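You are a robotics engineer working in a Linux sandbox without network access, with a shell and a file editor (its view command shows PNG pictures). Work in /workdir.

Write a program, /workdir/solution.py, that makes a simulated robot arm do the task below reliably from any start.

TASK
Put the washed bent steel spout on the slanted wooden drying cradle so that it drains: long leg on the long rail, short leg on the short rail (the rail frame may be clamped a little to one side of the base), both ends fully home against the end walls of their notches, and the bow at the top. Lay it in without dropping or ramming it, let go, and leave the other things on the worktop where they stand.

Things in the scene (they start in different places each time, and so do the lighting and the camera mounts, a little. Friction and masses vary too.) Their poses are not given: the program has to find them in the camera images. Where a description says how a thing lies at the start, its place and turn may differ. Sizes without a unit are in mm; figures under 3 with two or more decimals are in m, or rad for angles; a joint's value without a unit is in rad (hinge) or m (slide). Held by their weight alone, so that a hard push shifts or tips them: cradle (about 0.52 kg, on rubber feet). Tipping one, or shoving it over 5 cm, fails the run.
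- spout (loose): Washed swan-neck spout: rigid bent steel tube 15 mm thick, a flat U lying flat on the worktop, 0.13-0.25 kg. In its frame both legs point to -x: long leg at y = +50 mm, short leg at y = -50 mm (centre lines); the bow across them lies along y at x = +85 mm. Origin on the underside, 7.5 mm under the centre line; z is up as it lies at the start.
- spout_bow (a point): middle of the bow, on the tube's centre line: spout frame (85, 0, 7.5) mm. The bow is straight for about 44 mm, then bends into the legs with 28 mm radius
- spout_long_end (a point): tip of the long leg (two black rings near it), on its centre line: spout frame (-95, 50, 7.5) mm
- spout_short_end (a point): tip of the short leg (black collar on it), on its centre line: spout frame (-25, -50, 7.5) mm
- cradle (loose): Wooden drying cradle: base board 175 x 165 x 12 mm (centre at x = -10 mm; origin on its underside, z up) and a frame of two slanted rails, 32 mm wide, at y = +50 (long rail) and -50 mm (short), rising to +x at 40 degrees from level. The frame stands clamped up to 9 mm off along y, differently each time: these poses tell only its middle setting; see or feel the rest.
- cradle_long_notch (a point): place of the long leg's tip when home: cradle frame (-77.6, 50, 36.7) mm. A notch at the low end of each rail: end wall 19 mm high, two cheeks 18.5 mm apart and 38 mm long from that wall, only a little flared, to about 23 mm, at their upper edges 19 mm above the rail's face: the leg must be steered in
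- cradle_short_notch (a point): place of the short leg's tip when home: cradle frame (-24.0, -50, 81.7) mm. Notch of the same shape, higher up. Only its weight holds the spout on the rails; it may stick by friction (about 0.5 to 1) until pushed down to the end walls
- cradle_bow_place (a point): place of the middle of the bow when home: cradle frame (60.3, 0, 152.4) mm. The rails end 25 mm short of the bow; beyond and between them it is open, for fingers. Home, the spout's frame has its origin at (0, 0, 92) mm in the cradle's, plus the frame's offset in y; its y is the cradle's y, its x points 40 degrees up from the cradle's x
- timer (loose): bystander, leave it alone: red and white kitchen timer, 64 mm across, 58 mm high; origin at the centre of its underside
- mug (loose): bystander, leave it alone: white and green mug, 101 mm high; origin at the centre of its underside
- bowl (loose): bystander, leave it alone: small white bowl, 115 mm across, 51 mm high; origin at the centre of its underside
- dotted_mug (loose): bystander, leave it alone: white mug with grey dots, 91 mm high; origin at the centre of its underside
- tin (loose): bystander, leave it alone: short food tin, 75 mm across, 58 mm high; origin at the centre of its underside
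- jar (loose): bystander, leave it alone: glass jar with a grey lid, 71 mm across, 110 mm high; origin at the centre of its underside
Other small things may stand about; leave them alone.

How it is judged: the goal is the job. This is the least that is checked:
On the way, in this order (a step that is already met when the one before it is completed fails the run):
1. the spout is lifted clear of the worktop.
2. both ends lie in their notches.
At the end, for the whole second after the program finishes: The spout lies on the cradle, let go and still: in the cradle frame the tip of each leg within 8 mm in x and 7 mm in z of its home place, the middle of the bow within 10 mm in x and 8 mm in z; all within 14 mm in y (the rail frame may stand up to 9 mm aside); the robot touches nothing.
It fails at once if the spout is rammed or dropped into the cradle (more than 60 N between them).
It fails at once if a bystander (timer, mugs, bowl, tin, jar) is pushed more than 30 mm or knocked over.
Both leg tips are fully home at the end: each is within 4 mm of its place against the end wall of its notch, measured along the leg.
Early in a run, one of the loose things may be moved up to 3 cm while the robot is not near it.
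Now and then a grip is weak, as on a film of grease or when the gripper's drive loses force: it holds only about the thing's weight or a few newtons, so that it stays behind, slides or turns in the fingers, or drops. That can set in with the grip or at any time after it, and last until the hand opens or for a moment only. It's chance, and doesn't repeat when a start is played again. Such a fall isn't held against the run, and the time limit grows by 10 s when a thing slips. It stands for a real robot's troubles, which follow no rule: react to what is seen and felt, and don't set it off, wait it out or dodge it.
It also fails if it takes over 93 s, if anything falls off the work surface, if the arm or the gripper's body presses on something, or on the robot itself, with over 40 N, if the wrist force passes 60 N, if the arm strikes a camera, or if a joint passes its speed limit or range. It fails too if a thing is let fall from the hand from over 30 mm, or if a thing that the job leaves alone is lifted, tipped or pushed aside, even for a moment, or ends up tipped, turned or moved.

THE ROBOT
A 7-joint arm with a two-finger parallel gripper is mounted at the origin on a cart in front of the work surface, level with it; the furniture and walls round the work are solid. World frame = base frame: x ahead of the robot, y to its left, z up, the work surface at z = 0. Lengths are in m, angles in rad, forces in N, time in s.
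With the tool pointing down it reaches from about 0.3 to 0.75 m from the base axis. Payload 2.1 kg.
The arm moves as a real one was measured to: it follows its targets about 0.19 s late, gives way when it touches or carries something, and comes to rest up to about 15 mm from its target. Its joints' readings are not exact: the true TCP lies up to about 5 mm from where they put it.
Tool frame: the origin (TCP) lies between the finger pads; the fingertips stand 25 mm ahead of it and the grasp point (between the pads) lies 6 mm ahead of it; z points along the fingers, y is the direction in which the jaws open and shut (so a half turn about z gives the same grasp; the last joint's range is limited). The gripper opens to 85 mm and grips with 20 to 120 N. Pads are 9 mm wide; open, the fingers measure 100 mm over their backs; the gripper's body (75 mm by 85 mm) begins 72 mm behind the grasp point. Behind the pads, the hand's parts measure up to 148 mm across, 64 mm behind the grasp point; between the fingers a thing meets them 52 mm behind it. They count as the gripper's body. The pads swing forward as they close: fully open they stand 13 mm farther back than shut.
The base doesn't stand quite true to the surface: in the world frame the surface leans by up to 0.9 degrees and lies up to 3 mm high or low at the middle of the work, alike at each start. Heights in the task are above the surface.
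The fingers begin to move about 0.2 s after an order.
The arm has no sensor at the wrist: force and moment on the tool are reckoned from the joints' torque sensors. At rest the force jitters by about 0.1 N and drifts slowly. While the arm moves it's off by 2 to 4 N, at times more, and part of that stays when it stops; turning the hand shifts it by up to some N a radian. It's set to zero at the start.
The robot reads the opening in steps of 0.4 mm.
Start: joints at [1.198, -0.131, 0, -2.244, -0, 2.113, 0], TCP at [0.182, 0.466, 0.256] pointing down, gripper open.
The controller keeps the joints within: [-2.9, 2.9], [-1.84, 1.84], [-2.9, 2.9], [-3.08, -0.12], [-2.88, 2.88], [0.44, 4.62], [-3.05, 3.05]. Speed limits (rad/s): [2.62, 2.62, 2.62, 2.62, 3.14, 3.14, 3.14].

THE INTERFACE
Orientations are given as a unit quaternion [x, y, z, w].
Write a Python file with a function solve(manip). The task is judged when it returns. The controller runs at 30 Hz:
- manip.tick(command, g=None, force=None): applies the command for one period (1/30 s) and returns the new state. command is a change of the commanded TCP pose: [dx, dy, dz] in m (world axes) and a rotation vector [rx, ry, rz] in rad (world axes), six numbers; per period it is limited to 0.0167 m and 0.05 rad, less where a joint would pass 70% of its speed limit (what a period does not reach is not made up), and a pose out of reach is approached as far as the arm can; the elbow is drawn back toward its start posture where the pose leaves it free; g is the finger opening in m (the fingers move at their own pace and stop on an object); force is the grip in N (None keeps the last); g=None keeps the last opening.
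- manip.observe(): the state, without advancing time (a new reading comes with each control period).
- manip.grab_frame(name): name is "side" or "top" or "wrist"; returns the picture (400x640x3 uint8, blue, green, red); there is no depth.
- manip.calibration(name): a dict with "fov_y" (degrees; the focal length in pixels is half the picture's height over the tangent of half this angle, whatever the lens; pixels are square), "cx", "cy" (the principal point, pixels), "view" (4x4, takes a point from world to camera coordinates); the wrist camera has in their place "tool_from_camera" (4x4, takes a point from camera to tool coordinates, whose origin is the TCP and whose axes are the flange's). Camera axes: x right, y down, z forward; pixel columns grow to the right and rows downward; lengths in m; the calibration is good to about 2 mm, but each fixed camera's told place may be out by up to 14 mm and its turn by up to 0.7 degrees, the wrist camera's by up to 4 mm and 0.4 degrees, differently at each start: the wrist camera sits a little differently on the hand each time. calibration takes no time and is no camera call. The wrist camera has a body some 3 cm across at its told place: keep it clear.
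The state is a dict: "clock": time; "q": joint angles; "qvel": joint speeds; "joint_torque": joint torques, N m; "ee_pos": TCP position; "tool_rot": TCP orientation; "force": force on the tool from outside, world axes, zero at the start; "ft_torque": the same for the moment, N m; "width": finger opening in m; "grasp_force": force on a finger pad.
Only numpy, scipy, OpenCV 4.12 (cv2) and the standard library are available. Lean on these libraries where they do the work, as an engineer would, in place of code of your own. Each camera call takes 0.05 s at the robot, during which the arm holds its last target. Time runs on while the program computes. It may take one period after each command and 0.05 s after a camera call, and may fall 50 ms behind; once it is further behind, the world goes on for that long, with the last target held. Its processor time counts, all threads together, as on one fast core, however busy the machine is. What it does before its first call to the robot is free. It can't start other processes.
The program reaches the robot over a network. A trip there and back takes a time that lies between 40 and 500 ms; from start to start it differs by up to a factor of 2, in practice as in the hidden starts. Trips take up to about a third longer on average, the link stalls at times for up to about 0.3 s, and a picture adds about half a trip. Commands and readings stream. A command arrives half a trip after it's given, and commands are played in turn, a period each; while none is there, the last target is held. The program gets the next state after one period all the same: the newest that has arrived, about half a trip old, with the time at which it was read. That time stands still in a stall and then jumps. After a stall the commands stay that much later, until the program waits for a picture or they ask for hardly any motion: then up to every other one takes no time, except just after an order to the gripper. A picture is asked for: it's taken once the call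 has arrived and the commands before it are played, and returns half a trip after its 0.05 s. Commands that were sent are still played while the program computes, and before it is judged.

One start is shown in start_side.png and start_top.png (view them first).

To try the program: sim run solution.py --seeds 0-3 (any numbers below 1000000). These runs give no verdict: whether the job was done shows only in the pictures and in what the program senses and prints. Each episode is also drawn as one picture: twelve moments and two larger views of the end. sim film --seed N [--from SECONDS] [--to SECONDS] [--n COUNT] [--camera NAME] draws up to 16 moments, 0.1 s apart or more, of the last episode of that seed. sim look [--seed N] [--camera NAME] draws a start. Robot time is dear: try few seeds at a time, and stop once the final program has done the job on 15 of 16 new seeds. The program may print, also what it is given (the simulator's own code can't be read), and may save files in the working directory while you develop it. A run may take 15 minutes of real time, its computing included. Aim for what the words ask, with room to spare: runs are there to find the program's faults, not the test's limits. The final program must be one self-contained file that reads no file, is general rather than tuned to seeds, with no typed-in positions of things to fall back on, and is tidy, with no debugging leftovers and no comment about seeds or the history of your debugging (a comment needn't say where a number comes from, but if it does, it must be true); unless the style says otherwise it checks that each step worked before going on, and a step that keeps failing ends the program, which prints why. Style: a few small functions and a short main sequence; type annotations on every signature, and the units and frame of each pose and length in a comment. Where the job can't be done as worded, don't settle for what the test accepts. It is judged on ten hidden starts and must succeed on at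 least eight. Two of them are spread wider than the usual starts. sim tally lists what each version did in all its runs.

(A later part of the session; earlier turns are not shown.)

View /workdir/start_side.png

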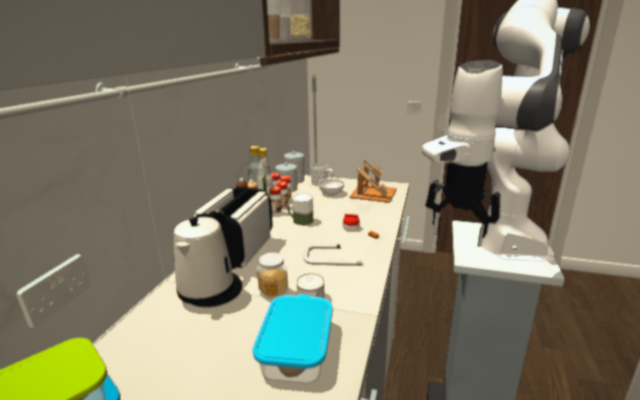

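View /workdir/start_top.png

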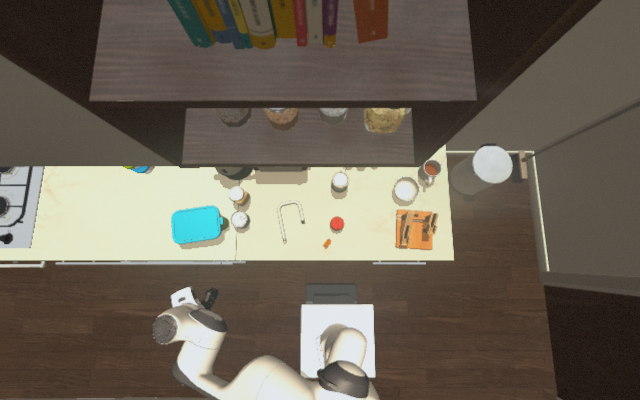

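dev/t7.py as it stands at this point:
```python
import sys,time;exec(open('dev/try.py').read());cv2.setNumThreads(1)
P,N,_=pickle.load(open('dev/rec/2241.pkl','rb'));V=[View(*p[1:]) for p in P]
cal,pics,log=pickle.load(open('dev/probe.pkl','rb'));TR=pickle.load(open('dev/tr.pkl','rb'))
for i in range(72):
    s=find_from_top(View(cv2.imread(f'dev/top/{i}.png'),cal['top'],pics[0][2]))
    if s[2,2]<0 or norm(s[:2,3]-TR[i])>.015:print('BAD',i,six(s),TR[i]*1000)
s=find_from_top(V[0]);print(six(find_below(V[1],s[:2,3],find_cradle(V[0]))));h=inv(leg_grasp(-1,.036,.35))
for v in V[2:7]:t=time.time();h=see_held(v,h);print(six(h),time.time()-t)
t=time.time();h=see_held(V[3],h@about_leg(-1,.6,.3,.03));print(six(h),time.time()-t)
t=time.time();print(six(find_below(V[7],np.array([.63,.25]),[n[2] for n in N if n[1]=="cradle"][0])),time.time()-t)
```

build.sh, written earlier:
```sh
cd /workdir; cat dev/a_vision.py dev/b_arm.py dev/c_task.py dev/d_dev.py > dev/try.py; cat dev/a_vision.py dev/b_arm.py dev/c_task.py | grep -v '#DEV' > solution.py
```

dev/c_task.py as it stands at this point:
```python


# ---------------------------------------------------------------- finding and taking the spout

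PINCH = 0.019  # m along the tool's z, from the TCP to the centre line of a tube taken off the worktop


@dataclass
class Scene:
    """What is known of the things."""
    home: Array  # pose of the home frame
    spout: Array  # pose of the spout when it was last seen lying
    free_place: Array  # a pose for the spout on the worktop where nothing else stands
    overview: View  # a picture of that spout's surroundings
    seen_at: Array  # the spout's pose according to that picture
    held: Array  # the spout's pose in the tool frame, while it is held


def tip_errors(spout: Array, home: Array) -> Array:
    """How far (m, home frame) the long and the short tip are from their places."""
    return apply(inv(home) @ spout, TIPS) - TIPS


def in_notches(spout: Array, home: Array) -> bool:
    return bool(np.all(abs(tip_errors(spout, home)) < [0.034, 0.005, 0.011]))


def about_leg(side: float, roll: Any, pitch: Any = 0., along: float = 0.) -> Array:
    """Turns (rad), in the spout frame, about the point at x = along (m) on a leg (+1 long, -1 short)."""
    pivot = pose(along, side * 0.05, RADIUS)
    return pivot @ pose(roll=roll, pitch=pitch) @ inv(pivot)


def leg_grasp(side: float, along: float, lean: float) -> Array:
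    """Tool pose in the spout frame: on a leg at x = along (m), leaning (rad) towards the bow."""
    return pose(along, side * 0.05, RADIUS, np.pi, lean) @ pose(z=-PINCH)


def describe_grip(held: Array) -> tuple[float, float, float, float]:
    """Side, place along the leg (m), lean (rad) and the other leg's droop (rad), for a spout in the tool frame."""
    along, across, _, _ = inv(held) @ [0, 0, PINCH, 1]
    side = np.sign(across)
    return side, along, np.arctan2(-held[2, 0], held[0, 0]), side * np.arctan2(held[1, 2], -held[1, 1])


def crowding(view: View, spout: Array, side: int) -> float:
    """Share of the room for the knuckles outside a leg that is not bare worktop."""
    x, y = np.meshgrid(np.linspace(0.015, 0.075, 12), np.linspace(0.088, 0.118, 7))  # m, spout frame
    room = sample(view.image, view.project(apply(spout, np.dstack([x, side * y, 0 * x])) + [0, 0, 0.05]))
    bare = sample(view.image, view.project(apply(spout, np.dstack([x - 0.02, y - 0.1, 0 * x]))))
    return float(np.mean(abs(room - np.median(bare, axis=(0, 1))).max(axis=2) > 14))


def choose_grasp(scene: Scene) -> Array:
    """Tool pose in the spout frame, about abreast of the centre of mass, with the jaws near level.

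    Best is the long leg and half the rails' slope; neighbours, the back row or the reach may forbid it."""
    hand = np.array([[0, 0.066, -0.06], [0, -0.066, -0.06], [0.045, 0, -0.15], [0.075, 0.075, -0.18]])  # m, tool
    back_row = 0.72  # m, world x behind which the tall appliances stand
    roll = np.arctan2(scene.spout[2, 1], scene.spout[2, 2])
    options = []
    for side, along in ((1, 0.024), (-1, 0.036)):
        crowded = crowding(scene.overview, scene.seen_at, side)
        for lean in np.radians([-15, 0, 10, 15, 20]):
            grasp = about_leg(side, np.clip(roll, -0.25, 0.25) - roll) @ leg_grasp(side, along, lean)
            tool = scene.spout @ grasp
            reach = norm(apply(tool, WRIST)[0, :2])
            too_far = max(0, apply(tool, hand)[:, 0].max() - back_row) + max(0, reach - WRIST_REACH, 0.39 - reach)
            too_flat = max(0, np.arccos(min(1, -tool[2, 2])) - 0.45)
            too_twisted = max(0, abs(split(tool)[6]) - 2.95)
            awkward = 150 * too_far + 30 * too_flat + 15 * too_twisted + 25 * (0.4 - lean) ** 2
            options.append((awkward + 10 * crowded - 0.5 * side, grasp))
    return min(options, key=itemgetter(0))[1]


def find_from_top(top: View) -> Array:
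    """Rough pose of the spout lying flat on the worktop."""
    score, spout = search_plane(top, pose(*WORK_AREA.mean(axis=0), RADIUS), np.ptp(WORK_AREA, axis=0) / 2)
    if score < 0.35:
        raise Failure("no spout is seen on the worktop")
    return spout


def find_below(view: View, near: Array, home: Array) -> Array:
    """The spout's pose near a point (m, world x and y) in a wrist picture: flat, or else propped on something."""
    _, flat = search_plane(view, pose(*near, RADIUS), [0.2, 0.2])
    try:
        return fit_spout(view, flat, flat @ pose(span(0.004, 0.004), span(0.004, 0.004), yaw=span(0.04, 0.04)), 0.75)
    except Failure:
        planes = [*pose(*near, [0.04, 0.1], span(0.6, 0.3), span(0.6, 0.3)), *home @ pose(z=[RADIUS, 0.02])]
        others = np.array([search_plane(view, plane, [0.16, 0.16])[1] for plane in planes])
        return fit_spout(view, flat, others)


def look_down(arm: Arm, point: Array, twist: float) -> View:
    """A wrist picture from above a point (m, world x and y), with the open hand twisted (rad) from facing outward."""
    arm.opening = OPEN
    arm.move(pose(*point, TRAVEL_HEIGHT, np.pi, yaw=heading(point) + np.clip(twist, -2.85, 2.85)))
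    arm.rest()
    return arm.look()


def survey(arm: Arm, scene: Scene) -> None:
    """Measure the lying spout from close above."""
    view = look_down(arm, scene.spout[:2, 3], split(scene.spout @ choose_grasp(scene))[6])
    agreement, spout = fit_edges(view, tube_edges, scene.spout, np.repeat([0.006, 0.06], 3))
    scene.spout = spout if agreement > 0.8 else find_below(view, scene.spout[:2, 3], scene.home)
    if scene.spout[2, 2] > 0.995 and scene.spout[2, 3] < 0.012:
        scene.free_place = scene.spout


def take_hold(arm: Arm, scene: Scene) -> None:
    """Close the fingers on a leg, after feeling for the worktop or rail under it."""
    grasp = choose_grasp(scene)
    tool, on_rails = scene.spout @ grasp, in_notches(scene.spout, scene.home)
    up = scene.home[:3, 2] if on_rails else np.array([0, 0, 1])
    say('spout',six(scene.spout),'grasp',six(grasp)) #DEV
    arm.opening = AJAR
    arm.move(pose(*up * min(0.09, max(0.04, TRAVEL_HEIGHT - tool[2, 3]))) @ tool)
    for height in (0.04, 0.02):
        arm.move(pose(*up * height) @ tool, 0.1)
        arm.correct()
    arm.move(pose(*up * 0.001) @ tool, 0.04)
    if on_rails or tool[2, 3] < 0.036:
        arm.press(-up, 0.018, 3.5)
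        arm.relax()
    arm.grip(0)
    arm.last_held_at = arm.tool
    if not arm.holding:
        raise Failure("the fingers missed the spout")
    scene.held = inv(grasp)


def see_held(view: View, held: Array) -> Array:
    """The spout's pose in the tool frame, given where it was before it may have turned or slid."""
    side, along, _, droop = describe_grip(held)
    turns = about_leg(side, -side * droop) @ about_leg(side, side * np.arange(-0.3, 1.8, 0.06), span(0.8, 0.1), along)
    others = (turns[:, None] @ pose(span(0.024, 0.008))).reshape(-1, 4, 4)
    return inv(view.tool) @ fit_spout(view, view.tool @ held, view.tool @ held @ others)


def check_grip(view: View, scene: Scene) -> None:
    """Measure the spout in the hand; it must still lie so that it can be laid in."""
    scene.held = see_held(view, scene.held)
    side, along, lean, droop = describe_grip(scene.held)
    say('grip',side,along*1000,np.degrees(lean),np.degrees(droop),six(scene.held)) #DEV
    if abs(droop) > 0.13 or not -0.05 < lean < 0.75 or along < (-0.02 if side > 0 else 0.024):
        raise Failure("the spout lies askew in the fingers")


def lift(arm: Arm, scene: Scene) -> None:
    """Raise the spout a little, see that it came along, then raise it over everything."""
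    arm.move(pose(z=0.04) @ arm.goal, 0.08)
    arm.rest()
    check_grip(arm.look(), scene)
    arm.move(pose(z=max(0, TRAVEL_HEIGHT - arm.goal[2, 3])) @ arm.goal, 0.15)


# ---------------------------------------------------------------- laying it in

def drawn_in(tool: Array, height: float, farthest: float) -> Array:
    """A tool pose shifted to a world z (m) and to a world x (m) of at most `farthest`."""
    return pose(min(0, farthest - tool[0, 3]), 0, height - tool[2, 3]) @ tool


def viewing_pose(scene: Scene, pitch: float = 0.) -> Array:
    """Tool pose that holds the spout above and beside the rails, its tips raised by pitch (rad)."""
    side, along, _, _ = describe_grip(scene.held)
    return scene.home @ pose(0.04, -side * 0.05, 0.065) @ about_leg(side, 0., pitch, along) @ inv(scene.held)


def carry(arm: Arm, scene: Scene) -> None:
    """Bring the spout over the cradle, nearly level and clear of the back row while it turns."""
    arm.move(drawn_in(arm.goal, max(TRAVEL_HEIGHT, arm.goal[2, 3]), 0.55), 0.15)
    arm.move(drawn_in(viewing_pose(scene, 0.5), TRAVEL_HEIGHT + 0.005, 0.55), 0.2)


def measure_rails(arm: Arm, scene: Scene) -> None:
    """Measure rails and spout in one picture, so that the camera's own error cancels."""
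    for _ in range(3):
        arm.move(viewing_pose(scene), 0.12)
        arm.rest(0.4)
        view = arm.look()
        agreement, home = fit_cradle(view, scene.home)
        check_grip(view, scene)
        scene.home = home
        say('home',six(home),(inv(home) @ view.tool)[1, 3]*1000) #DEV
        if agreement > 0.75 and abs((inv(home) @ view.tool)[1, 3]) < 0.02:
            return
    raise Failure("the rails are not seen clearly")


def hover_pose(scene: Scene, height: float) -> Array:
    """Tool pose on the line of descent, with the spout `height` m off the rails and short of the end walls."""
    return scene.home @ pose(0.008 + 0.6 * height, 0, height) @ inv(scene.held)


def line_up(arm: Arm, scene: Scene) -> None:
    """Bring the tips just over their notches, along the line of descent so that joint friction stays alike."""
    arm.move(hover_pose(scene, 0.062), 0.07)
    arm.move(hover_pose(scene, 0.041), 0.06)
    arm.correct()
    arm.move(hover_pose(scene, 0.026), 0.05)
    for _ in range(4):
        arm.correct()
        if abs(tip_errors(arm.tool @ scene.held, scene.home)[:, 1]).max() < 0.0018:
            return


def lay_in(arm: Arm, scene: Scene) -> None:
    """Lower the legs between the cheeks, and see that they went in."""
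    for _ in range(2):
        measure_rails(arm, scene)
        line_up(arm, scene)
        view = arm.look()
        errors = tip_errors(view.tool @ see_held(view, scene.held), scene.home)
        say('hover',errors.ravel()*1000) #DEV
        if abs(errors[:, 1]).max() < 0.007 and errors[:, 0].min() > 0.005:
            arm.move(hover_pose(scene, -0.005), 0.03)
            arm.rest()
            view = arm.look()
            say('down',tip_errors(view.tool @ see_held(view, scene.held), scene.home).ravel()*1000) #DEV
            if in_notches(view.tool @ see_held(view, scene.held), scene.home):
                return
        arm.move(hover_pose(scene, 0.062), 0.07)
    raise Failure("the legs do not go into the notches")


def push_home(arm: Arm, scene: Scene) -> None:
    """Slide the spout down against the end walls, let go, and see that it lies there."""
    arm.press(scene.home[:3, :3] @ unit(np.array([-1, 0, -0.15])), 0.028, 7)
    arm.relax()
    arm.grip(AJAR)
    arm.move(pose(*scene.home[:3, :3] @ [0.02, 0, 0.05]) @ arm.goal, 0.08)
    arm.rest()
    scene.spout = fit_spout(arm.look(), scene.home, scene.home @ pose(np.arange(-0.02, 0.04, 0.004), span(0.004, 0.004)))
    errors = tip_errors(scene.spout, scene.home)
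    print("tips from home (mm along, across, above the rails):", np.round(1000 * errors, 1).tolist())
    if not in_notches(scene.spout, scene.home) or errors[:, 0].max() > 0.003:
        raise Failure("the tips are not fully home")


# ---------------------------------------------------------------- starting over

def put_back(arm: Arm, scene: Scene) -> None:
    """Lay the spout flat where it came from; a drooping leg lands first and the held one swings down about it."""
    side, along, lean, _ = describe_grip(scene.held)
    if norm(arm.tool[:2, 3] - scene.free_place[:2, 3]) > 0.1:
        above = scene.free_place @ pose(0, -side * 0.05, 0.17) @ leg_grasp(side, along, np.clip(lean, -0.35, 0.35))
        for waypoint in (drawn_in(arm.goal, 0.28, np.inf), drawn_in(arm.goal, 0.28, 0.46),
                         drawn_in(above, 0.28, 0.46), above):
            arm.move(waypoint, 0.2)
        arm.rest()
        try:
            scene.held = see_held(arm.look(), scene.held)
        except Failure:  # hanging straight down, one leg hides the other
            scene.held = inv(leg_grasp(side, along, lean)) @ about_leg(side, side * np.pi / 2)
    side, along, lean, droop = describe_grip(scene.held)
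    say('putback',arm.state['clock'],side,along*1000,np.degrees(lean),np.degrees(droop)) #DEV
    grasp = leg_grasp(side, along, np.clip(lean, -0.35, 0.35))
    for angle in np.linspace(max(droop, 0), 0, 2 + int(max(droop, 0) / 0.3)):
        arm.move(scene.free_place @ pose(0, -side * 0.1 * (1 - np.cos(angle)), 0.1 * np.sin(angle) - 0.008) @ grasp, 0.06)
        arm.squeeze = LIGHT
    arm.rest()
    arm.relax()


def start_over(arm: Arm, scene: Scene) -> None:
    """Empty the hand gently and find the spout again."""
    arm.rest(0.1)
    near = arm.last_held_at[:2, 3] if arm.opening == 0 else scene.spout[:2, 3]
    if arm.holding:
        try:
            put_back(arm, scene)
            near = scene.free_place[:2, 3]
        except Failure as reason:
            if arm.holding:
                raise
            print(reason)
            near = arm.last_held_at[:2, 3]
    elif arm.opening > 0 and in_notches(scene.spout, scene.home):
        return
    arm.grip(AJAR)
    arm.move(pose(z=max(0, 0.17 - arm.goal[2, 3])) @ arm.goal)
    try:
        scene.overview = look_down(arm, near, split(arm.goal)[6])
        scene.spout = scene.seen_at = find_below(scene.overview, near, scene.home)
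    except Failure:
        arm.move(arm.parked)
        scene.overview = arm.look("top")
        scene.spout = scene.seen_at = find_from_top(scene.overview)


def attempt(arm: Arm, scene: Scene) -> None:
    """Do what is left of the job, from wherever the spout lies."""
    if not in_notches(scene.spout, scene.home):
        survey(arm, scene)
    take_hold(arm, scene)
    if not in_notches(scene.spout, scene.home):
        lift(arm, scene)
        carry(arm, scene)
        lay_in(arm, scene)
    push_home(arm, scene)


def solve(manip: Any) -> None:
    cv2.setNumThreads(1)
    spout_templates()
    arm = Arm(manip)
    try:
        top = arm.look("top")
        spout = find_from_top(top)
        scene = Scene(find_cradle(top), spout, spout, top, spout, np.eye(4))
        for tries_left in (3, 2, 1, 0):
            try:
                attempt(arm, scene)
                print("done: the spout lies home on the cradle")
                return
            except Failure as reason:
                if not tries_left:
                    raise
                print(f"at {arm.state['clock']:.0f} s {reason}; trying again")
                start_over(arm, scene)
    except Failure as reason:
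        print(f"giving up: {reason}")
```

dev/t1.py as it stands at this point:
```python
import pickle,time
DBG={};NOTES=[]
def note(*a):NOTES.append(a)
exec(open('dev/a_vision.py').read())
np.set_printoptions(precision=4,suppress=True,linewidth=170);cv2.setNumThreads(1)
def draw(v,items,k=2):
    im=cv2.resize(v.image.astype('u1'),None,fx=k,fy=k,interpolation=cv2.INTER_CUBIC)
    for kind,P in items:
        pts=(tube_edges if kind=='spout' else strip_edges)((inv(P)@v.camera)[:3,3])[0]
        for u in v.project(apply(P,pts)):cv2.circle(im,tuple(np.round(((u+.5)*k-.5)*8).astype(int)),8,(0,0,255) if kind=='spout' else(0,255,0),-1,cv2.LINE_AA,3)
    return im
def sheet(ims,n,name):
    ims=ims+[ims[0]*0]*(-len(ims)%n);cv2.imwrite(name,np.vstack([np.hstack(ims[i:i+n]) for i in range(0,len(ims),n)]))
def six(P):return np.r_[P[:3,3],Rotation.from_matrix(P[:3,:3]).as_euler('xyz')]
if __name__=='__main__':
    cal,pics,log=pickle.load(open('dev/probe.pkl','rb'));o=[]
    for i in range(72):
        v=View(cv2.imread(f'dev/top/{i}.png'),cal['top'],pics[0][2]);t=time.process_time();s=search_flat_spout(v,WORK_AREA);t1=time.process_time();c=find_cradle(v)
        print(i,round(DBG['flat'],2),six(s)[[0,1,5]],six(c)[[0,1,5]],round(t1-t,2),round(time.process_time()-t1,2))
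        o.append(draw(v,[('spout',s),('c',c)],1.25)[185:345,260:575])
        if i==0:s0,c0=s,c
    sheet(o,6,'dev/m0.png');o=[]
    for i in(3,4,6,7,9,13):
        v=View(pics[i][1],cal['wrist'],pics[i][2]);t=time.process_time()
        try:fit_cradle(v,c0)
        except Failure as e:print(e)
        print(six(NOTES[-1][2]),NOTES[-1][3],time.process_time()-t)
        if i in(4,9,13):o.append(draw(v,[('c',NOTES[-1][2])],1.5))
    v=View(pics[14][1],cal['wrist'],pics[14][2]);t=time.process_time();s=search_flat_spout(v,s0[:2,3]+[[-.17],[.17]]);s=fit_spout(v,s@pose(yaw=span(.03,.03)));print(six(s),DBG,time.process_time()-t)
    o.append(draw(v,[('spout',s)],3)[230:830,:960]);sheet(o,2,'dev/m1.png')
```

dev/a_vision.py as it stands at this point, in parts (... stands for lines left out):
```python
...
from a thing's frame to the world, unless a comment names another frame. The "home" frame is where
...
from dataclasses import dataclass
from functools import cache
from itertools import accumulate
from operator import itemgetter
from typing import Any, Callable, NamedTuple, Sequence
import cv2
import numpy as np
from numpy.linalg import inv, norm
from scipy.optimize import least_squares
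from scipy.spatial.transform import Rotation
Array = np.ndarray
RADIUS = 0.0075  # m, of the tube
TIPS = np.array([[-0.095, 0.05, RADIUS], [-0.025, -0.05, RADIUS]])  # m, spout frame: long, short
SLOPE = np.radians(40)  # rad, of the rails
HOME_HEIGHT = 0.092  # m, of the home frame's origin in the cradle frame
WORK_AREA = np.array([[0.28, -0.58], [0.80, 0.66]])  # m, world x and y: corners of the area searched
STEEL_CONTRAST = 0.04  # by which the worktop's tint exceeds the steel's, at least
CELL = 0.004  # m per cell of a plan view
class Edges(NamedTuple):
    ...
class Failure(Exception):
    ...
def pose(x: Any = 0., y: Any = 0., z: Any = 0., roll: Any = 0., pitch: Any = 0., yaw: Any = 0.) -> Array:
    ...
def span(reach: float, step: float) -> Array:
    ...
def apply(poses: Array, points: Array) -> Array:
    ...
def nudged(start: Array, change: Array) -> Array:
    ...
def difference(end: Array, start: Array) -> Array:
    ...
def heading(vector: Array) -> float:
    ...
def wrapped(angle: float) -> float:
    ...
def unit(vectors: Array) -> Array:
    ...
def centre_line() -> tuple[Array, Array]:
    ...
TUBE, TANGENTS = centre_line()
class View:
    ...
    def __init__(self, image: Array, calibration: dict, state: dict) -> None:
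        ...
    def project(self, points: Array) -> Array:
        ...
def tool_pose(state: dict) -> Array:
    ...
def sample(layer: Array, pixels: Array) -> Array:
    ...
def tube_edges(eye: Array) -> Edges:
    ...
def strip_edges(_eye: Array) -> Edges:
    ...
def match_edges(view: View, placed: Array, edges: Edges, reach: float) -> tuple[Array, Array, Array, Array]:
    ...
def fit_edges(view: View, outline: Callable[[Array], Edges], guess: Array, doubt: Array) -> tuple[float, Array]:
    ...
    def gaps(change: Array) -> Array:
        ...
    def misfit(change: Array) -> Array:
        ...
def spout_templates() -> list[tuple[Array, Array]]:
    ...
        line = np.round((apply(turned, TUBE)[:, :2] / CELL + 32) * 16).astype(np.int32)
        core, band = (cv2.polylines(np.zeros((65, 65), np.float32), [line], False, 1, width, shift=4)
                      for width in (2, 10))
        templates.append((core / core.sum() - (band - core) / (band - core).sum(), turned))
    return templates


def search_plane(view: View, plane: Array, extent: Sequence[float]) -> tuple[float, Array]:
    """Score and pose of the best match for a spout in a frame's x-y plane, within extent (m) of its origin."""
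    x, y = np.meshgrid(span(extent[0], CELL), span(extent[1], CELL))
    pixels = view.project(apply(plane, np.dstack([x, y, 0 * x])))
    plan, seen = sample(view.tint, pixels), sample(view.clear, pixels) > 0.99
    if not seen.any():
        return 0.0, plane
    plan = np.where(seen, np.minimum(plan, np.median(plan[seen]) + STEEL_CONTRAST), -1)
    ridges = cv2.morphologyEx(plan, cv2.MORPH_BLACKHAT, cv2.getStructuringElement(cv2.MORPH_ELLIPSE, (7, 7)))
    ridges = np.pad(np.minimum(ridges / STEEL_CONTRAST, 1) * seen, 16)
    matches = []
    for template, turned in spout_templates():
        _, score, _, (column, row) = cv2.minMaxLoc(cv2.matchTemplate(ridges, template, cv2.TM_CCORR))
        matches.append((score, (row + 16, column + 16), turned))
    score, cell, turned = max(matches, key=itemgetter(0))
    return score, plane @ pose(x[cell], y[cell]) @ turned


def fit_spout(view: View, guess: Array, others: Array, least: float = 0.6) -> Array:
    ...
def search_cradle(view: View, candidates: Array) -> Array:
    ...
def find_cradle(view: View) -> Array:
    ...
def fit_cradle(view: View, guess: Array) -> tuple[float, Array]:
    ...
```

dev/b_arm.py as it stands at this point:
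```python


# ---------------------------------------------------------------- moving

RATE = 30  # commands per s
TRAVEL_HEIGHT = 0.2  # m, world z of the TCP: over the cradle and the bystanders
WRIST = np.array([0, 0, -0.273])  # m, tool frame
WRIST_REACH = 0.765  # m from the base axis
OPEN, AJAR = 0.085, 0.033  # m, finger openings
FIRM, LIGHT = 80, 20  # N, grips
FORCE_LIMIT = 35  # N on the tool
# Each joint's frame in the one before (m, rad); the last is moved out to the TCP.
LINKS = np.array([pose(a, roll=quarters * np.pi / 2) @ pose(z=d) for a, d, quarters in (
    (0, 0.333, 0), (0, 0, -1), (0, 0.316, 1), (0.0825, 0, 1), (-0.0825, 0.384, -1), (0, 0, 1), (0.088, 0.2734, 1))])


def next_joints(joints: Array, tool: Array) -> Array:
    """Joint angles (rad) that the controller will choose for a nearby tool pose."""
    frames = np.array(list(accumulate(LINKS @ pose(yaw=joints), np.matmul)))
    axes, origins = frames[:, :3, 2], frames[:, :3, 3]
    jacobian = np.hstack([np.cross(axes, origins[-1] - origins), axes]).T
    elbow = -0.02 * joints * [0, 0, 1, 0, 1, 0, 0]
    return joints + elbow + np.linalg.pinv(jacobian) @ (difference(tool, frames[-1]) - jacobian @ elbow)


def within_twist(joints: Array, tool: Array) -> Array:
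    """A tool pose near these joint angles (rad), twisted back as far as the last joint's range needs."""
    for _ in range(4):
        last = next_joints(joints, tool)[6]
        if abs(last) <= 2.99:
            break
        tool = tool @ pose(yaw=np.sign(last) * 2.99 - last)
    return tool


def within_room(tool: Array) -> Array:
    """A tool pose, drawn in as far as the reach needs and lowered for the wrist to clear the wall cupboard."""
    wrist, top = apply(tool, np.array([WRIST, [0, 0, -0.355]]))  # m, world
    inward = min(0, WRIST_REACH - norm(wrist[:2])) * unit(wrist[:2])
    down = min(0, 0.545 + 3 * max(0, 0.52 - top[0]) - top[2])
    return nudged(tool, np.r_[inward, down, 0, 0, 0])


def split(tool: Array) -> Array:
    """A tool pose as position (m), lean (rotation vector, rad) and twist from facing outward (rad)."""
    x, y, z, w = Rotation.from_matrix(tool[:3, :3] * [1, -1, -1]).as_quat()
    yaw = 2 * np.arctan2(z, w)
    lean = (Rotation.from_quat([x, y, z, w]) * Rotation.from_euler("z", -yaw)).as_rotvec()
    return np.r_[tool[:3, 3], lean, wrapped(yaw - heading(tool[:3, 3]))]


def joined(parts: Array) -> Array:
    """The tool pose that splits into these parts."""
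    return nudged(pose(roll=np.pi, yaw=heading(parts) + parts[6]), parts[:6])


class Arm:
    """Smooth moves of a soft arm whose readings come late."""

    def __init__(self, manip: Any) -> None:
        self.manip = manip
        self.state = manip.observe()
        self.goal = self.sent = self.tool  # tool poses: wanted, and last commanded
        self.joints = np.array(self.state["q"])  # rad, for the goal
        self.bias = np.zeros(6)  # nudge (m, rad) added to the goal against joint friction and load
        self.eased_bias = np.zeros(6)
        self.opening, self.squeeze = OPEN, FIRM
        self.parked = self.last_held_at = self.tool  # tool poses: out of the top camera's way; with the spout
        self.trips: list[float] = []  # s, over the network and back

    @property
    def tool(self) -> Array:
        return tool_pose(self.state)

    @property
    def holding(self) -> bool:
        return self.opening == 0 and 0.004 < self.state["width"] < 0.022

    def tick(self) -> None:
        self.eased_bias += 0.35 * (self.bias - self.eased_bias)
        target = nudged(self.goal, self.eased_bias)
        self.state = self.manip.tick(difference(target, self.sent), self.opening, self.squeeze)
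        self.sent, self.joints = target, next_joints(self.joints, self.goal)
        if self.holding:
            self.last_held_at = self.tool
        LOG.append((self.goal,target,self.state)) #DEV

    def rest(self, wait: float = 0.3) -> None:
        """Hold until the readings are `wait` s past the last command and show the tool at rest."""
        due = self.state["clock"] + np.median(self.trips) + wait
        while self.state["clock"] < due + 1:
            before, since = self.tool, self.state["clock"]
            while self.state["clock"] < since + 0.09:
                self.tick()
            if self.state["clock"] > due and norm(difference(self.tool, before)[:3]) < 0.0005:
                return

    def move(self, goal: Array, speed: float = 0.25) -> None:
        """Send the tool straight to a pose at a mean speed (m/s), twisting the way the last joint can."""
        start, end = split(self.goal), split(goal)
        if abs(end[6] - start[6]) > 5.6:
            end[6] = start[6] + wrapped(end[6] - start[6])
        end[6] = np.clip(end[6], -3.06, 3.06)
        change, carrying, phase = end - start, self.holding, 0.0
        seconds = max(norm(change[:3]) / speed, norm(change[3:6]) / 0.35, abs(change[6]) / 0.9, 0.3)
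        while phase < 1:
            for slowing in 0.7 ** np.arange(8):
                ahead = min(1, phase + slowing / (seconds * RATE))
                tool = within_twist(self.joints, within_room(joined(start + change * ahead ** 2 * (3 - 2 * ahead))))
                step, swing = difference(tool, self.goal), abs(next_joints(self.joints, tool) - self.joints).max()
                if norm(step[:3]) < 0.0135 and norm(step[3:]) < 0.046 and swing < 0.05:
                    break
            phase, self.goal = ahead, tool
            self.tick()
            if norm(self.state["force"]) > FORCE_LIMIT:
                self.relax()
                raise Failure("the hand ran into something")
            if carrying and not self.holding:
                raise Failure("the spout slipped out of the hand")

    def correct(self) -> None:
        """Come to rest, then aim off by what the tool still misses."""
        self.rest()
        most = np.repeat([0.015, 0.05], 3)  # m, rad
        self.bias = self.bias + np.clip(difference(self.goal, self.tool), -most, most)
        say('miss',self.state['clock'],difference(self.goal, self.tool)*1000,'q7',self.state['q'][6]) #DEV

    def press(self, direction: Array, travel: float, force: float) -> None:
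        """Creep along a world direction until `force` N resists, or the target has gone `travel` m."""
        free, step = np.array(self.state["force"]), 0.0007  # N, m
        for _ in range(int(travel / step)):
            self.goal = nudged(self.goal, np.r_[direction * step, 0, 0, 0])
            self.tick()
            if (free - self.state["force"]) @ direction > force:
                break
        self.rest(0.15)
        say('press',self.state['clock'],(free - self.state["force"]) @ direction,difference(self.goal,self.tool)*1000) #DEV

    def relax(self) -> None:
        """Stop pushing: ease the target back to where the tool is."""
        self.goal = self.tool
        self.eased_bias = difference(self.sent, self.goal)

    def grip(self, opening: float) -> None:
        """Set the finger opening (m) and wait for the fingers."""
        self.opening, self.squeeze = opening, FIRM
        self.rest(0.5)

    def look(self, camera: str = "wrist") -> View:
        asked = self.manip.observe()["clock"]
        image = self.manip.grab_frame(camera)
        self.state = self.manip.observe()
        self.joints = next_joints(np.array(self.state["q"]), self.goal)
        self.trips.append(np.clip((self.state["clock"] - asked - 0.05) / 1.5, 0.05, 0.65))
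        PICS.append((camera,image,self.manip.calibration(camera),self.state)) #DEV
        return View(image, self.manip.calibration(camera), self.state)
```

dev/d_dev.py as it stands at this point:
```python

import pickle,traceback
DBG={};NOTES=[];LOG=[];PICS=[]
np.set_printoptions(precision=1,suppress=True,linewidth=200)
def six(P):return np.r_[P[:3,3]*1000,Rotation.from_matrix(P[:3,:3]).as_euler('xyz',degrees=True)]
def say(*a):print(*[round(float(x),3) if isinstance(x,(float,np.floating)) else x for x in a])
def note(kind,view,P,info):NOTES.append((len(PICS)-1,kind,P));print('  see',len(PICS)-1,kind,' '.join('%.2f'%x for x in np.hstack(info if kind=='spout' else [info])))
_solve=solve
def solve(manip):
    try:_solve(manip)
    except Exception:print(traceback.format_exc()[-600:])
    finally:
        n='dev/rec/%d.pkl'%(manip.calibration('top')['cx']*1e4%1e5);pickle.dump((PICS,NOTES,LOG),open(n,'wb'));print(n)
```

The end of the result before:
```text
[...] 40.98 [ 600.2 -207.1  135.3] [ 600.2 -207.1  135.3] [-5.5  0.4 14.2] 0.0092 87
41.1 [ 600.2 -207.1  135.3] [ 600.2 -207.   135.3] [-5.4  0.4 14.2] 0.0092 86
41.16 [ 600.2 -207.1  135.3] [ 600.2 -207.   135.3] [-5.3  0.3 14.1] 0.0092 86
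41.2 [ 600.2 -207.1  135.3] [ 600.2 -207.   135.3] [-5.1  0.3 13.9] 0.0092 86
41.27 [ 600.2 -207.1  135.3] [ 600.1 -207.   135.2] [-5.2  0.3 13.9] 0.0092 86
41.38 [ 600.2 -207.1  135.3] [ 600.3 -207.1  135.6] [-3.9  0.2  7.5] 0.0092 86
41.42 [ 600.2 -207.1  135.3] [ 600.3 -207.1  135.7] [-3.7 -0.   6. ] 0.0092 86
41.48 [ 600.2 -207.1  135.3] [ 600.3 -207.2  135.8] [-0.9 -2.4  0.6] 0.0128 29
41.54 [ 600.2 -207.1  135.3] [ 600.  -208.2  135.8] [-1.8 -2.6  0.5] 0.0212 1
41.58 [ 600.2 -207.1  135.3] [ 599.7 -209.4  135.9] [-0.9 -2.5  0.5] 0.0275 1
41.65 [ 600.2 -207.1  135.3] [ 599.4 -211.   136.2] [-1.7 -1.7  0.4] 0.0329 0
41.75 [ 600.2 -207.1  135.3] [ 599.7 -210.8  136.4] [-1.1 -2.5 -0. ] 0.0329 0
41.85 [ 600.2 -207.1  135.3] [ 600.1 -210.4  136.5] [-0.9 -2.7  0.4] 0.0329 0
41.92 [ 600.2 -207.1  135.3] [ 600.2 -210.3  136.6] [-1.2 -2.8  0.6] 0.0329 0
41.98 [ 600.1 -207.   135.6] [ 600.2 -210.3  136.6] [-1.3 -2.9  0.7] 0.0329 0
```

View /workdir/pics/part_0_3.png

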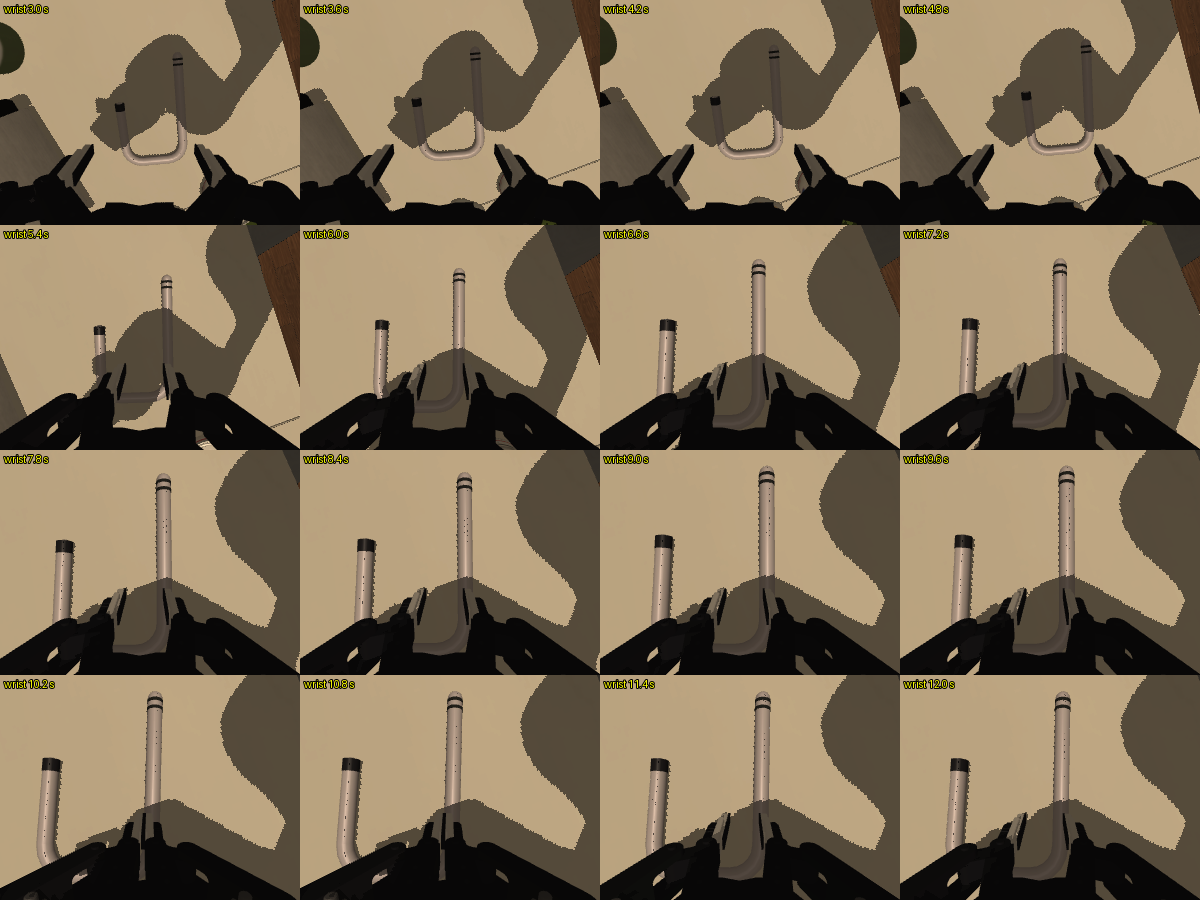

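```bash
cd /workdir; python3 - <<'E'
s=open('dev/c_task.py').read()
a=s.index('    for height in (0.04, 0.02):');b=s.index('    arm.grip(0)')
s=s[:a]+'''    arm.move(pose(*up * 0.04) @ tool, 0.1)
    arm.rest()
    old=scene.spout #DEV
    scene.spout = fit_spout(arm.look(), scene.spout, scene.spout @ pose(
        span(0.03, 0.003), span(0.03, 0.003), yaw=span(0.1, 0.05)))
    say('close look',six(inv(old)@scene.spout)) #DEV
    tool[:3, 3] = (scene.spout @ grasp)[:3, 3]
    arm.aim_off()
    arm.move(pose(*up * 0.023) @ tool, 0.07)
    arm.rest()
    arm.aim_off()
    arm.move(pose(*up * 0.001) @ tool, 0.035)
    if on_rails or tool[2, 3] < 0.038:
        arm.press(-up, 0.018, 3)
        arm.relax()
        say('touch',difference(arm.tool, tool)*1000) #DEV
    if difference(arm.tool, tool)[:3] @ up > 0.008:
        raise Failure("the fingers do not get down beside the leg")
'''+s[b:]
s=s.replace('''    if difference(arm.tool, tool)[:3] @ up''','''    else:
        arm.rest()
    if difference(arm.tool, tool)[:3] @ up''')
s=s.replace('''    arm.correct()
    arm.move(hover_pose(scene, 0.026), 0.05)''','''    arm.rest()
    arm.aim_off()
    arm.move(hover_pose(scene, 0.028), 0.05)''').replace('''        arm.correct()
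''','''        arm.rest()
        arm.aim_off()
''').replace('hover_pose(scene, 0.041)','hover_pose(scene, 0.042)').replace('hover_pose(scene, -0.005)','hover_pose(scene, -0.002)').replace('0.008 + 0.6 * height','0.006 + 0.6 * height')
s=s.replace('''    arm.press(scene.home[:3, :3] @ unit(np.array([-1, 0, -0.15])), 0.028, 7)
''','''    down_rails = scene.home[:3, :3] @ unit(np.array([-1, 0, 0.1]))  # easing off the rails, against their friction
    arm.press(down_rails, 0.03, 6)
    if tip_errors(arm.tool @ scene.held, scene.home)[:, 0].max() > 0.002:
        arm.press(down_rails, 0.008, 3)
    say('pushed',tip_errors(arm.tool @ scene.held, scene.home).ravel()*1000) #DEV
''')
s=s.replace('search_plane(view, plane, [0.16, 0.16])','search_plane(view, plane, [0.14, 0.14], spout_templates()[:72:2])').replace('[0.2, 0.2])','[0.2, 0.2], spout_templates())').replace('''    score, spout = search_plane(top, pose(*WORK_AREA.mean(axis=0), RADIUS), np.ptp(WORK_AREA, axis=0) / 2)''','''    worktop = pose(*WORK_AREA.mean(axis=0), RADIUS)
    score, spout = search_plane(top, worktop, np.ptp(WORK_AREA, axis=0) / 2, spout_templates())''')
open('dev/c_task.py','w').write(s)
s=open('dev/a_vision.py').read()
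s=s.replace('extent: Sequence[float]) ->','extent: Sequence[float],\n                 templates: list[tuple[Array, Array]]) ->').replace('in spout_templates():','in templates:')
open('dev/a_vision.py','w').write(s)
s=open('dev/b_arm.py').read()
s=s.replace('''    def correct(self) -> None:
        """Come to rest, then aim off by what the tool still misses."""
        self.rest()
''','''    def aim_off(self) -> None:
        """Add to the bias what the resting tool still misses of its goal."""
''')
open('dev/b_arm.py','w').write(s)
s=open('dev/d_dev.py').read()
s=s.replace("['cx']*1e4%1e5","['view'][0][3]*1e8%1e5")
open('dev/d_dev.py','w').write(s)
E
sh dev/build.sh; python3 dev/t7.py | tail -2; sim run dev/try.py --seeds 3;  sim run dev/try.py --seeds 23-25; sim run dev/try.py --seeds 32
```

```text
seed 3: ran (51.95 s, 0.83 s of it while the program computed)
  peaks (forces smoothed over 0.04 s; joint_speed as a share of its limit): {'wrist_N': 9.62, 'joint_speed': 0.24}
  printed:
      see 1 spout 1.00
    spout [581.6 255.2   4.8  -1.1   0.8  69.8] grasp [ 30.5  50.   25.4 180.   20.    0. ]
      see 2 spout 0.00 0.80 0.80 0.80 0.80 0.40 0.80 0.80
    close look [-6.7 19.5 -0.2 -1.  -0.8  0.2]
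    miss 7.317 [  3.5   1.4  -2.   -4.  -16.2  -4.6] q7 -0.564
    miss 8.717 [-4.1 -1.6  0.9 -0.1 -6.1  4. ] q7 -0.52
    press 10.608 6.405 [  0.4   1.2 -14.6  -0.7   2.4   1.4]
    touch [-0.4 -1.2 -1.9  0.7 -2.4 -1.4]
      see 3 spout 0.45 1.00 1.00 1.00 0.40 1.00 0.80 1.00
    grip 1.0 21.734 18.575 18.064 [ -13.5   44.6   46.2 -162.1   18.6   -0.4]
    at 14 s the spout lies askew in the fingers; trying again
    putback 14.208 1.0 21.734 18.575 18.064
      see 4 spout 1.00
    spout [579.4 251.1   5.4  -1.4   1.5  68.1] grasp [ 30.5  50.   25.4 180.   20.    0. ]
      see 6 spout 0.80
    close look [-0.1  0.7 -0.8 -0.8 -1.7  0.1]
    miss 25.383 [ 3.3  2.5 -1.  -0.9  5.7 -3.2] q7 -0.495
    miss 26.683 [-0.1  1.8 -1.5  5.8  2.2 -5.8] q7 -0.494
    press 28.683 6.353 [ -0.1   1.9 -12.4   9.5   2.7  -6.4]
    touch [ 0.1 -1.9 -2.  -9.5 -2.7  6.4]
      see 7 spout 1.00
    grip 1.0 21.738 21.459 1.125 [ -18.5   49.3   32.2 -178.8   21.5    0.3]
      see 8 cradle 1.00
      see 8 spout 0.98
    grip 1.0 20.636 20.989 2.415 [ -18.4   49.3   31.3 -177.2   21.     1.2]
    home [ 577.  -253.6   94.9   -0.1  -40.   -16.9] -6.546
    miss 40.7 [ -2.2  -6.5   5.7 -12.2  -3.6   0.2] q7 0.023
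    miss 41.85 [ 0.1  0.5 -0.5  1.  -0.7  0.9] q7 0.03
      see 9 spout 1.00
    hover [23.  -0.5 27.1 23.4 -0.2 28.5]
      see 10 spout 0.95
    down [ 7.2 -0.7  3.3  8.2  0.   5.4]
      see 10 spout 0.95
    press 47.175 7.274 [-15.9   4.5 -18.6  13.4  40.6   0.2]
    pushed [ 0.9  0.2 -0.7  0.9  0.3  2.4]
      see 11 spout 0.90
    tips from home (mm along, across, above the rails): [[0.5, -0.1, 3.8], [0.1, -0.3, 2.1]]
    done: the spout lies home on the cradle
    dev/rec/41758.pkl
seed 3 drawn, picture: /workdir/pics/film_9_3.png
1 run
seed 23: ran (47.78 s, 0.8 s of it while the program computed)
  peaks (forces smoothed over 0.04 s; joint_speed as a share of its limit): {'wrist_N': 11.67, 'joint_speed': 0.3}
  printed:
    spout [ 545.8 -153.2    4.6    0.5    1.4 -154.3] grasp [ 30.5  50.   25.4 180.   20.    0. ]
      see 2 spout 0.80
    close look [-1.5 -2.1 -1.7 -1.3 -0.2 -0.1]
    miss 9.367 [  0.6  -4.   -0.4 -14.1  -6.8   0.3] q7 1.624
    miss 10.917 [ 0.9 -0.3 -1.5  1.3 -0.5 -0.5] q7 1.597
    press 12.992 8.087 [  1.1  -0.1 -13.1  -6.9   5.4   2.6]
    touch [-1.1  0.1 -3.4  6.9 -5.4 -2.6]
      see 3 spout 1.00
    grip 1.0 21.645 20.501 4.22 [ -17.3   48.9   34.2 -175.8   20.5   -0.1]
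      see 4 cradle 1.00
      see 4 spout 1.00
    grip 1.0 20.987 19.764 4.46 [ -17.5   48.3   33.2 -175.4   19.8    0.4]
    home [583.9 313.3  99.5   0.  -40.2 -14.6] -0.055
    miss 26.083 [ 1.2 11.1  3.3 31.4 -1.7 -9.1] q7 1.175
    miss 27.225 [ 0.8  1.   1.   1.2 -2.6 -0.9] q7 1.175
      see 5 spout 1.00
    hover [22.9  0.4 28.6 22.4  0.1 28.5]
      see 6 spout 0.60 0.63 0.60 0.56 0.60 0.60 0.66 0.54
    down [  8.4   0.5 -11.6   8.2   1.   -0.1]
      see 6 spout 0.60 0.63 0.60 0.56 0.60 0.60 0.66 0.54
      see 7 cradle 1.00
      see 7 spout 0.98
    grip 1.0 20.923 19.644 4.423 [ -17.5   48.3   33.1 -175.5   19.6    0.3]
    home [583.4 314.4  99.6   0.1 -40.1 -14.6] 8.867
    miss 36.367 [ 0.  -2.8 -0.8 -3.9  2.9 -1.5] q7 1.154
    miss 37.708 [-0.4  0.5  0.8  4.4 -3.4  0.7] q7 1.155
      see 8 spout 1.00
    hover [23.3 -0.4 27.1 23.3 -0.4 27.1]
      see 9 spout 0.95
    down [9.2 1.6 3.1 9.6 1.9 2.7]
      see 9 spout 0.95
    press 42.8 7.272 [-16.3   2.2 -17.8  -4.1   8.4   6.3]
    pushed [-0.4  3.1  3.1 -1.3  2.5  3.6]
      see 10 spout 0.94
    tips from home (mm along, across, above the rails): [[-0.2, 1.8, 2.9], [-0.6, 1.6, 1.7]]
    done: the spout lies home on the cradle
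    dev/rec/34863.pkl
seed 24: ran (33.72 s, 0.49 s of it while the program computed)
  peaks (forces smoothed over 0.04 s; joint_speed as a share of its limit): {'wrist_N': 7.34, 'joint_speed': 0.32}
  printed:
      see 1 spout 1.00
    spout [628.9 150.3   2.6   0.8   1.9 -93.8] grasp [ 42.5 -50.   25.4 180.   20.    0. ]
      see 2 spout 1.00
    close look [-0.4  1.1 -2.4  2.5 -1.3 -0.2]
    miss 7.842 [  2.   -1.2   0.   -4.7 -14.9   1.5] q7 1.227
    miss 8.917 [-0.2  0.4 -1.3  2.9 -1.3  0.4] q7 1.209
    press 10.525 6.422 [  1.1   0.3 -11.8  -8.8   1.1   3.1]
    touch [-1.1 -0.3  3.   8.8 -1.1 -3.1]
      see 3 spout 1.00
    grip -1.0 34.798 22.039 -0.169 [ -28.9  -47.    40.7 -179.9   22.    -0.1]
      see 4 cradle 0.92
      see 4 spout 0.96
    grip -1.0 35.861 22.51 -1.703 [ -29.3  -47.1   42.6 -178.4   22.5   -0.4]
    home [ 558.5 -286.3   91.5   -0.1  -40.   -19.9] 21.548
      see 5 cradle 1.00
      see 5 spout 0.99
    grip -1.0 36.192 23.026 -2.755 [ -29.3  -47.2   43.1 -177.3   23.    -0.2]
    home [ 558.7 -286.3   91.2   -0.1  -40.   -20. ] 7.401
    miss 23.408 [  1.3  -4.3   3.6 -12.2   4.9   6. ] q7 -0.196
    miss 24.7 [-0.1 -0.7 -0.2 -2.8  1.2 -0.8] q7 -0.196
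      see 6 spout 1.00
    hover [23.   0.6 28.8 23.3  0.9 30.5]
      see 7 spout 0.96
    down [ 4.8 -1.7  2.4  6.3 -0.5  6.1]
      see 7 spout 0.96
    press 29.242 4.971 [-18.8   8.5 -12.3  13.1  18.4  -1.6]
    pushed [-0.7 -2.4 -6.3 -0.3 -2.  -4.4]
      see 8 spout 0.96
    tips from home (mm along, across, above the rails): [[1.0, -1.7, 1.1], [1.0, -1.6, -1.5]]
    done: the spout lies home on the cradle
    dev/rec/60878.pkl
seed 25: ran (34.35 s, 0.53 s of it while the program computed)
  peaks (forces smoothed over 0.04 s; joint_speed as a share of its limit): {'wrist_N': 10.73, 'joint_speed': 0.41}
  printed:
      see 1 spout 1.00
    spout [ 565.6 -244.6    1.5    0.     0.7  -45.2] grasp [ 30.5  50.   25.4 180.   20.    0. ]
      see 2 spout 0.80
    close look [-1.4 -0.7 -1.2 -0.8 -1.  -0. ]
    miss 8.283 [ 2.6 -4.1 -2.6 -8.8 -8.3  0. ] q7 0.33
    miss 9.408 [-0.6  0.4  0.4 -1.2 -1.6 -2.2] q7 0.33
    press 11.383 6.559 [ -1.    0.9 -15.5  -2.5   3.4  -6.9]
    touch [ 1.  -0.9 -1.   2.5 -3.4  6.9]
      see 3 spout 1.00
    grip 1.0 24.92 19.581 -0.406 [-21.3  52.1  34.  179.7  19.6   0.3]
      see 4 cradle 1.00
      see 4 spout 1.00
    grip 1.0 24.62 20.574 0.792 [ -21.4   51.8   33.1 -179.    20.6    0.5]
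    home [567.  168.5  95.8  -0.  -40.   12.1] -23.808
      see 5 cradle 1.00
      see 5 spout 1.00
    grip 1.0 24.314 20.526 1.395 [ -21.3   51.9   33.1 -178.3   20.5    0.7]
    home [566.6 168.4  96.1  -0.2 -40.   12.2] -1.67
    miss 23.883 [ 2.4  6.6  3.9 13.5 -8.4 -4.9] q7 0.359
    miss 25.167 [ 0.1  0.2 -0.2  0.6 -0.4  0.6] q7 0.378
      see 6 spout 1.00
    hover [22.9 -0.4 28.8 22.8 -0.4 29.3]
      see 7 spout 0.98
    down [ 7.4 -0.4  3.2  7.6 -0.3  4.8]
      see 7 spout 0.98
    press 29.725 4.473 [-16.3  -4.5 -18.2  -7.2  30.5   0.3]
    pushed [0.7 1.1 0.  0.6 1.  2.2]
      see 8 spout 0.89
    tips from home (mm along, across, above the rails): [[0.6, 1.0, 2.8], [0.3, 0.8, 1.8]]
    done: the spout lies home on the cradle
    dev/rec/72832.pkl
seed 23 drawn, picture: /workdir/pics/film_12_23.png
seed 24 drawn, picture: /workdir/pics/film_12_24.png
seed 25 drawn, picture: /workdir/pics/film_12_25.png
3 run
seed 32: ran (79.93 s, 1.2 s of it while the program computed)
  peaks (forces smoothed over 0.04 s; joint_speed as a share of its limit): {'wrist_N': 10.85, 'joint_speed': 0.38}
  printed:
      see 1 spout 1.00
    spout [443.7 339.4   3.2  -0.2   0.5 -80.3] grasp [ 30.5  50.   25.4 180.   20.    0. ]
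      see 2 spout 0.80
    close look [-1.6  0.5  0.2 -0.5 -0.1  0.2]
    miss 8.625 [  2.   -0.1  -1.4  -3.7 -16.    3.7] q7 1.396
    miss 9.808 [ 1.2  0.2  0.   1.8 -1.7  4.2] q7 1.386
    press 11.833 7.059 [  1.6   1.3 -14.   -5.1   0.    2.1]
    touch [-1.6 -1.3 -2.5  5.1 -0.  -2.1]
      see 3 spout 1.00
    grip 1.0 23.57 19.979 1.507 [ -20.5   50.2   31.7 -178.5   20.    -0. ]
      see 4 cradle 1.00
      see 4 spout 0.71 0.52 0.27 0.60 0.40 0.27 0.54 0.71
    grip 1.0 24.104 20.724 1.173 [ -21.1   49.7   31.4 -178.8   20.7   -0. ]
    home [ 529.9 -268.6   94.5   -0.1  -40.     6.4] 26.12
      see 5 cradle 1.00
      see 5 spout 0.88
    grip 1.0 23.581 20.386 1.913 [ -20.9   49.9   31.4 -177.9   20.4    0.4]
    home [ 530.2 -268.8   94.4   -0.1  -40.     6.4] 3.61
    miss 26.908 [ -1.   -0.2   4.5  -8.1  -2.5 -16.3] q7 -0.822
    miss 28.142 [ -0.1   0.4  -0.2   3.2   0.3 -10.5] q7 -0.818
      see 6 spout 0.79
    hover [23.8 -1.  29.5 24.3 -0.6 28.7]
      see 7 spout 0.49 0.49 0.51 0.27 0.42 0.27 0.40 0.51
    at 31 s the spout is not seen where it was expected; trying again
      see 8 spout 0.81
    putback 38.083 1.0 24.19 20.325 0.866
      see 9 spout 1.00
    spout [442.1 335.7   4.4   0.2   1.6 -81.4] grasp [ 30.5  50.   25.4 180.   20.    0. ]
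      see 11 spout 0.80
    close look [-1.7 -0.6 -1.1 -1.1 -1.  -0.1]
    miss 52.358 [ 0.9  1.3 -3.8 11.1  5.2 18.6] q7 1.41
    miss 53.717 [ 0.8  1.4 -1.   6.1  1.5 -1.3] q7 1.373
    press 55.833 8.885 [  0.6   1.  -14.3  -4.3  -2.2  -2.8]
    touch [-0.6 -1.  -2.2  4.3  2.2  2.8]
      see 12 spout 1.00
    grip 1.0 22.715 21.122 1.55 [ -19.4   50.1   31.9 -178.4   21.1    0.1]
      see 13 cradle 1.00
      see 13 spout 0.86
    grip 1.0 22.738 21.341 1.784 [ -19.9   49.9   31.7 -178.    21.3    0.5]
    home [ 530.5 -268.8   94.4   -0.1  -40.     6.3] 2.543
    miss 68.267 [ -1.7  -3.2   4.9 -20.5  -6.3  -7.1] q7 -0.785
    miss 69.433 [-0.7 -0.4 -0.4 -3.4  2.9 -1.3] q7 -0.785
      see 14 spout 0.86
    hover [23.4  0.2 26.2 23.8  0.5 27.5]
      see 15 spout 0.83
    down [ 7.6 -0.2  2.9  8.3  0.3  5.5]
      see 15 spout 0.83
    press 74.592 7.236 [-17.5  -1.8 -18.   11.2  27.   10.3]
    pushed [ 0.9 -0.6  0.3  1.  -0.4  3.8]
      see 16 spout 0.75 0.75 0.75 0.75 0.73 0.75 0.75 0.76
    tips from home (mm along, across, above the rails): [[1.3, -0.4, 3.7], [0.9, -0.7, 2.9]]
    done: the spout lies home on the cradle
    dev/rec/17634.pkl
seed 32 drawn, picture: /workdir/pics/film_13_32.png
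1 run
Traceback (most recent call last):
  File "/workdir/dev/t7.py", line 2, in <module>
    P,N,_=pickle.load(open('dev/rec/2241.pkl','rb'));V=[View(*p[1:]) for p in P]
                      ~~~~^^^^^^^^^^^^^^^^^^^^^^^^^
FileNotFoundError: [Errno 2] No such file or directory: 'dev/rec/2241.pkl'
```

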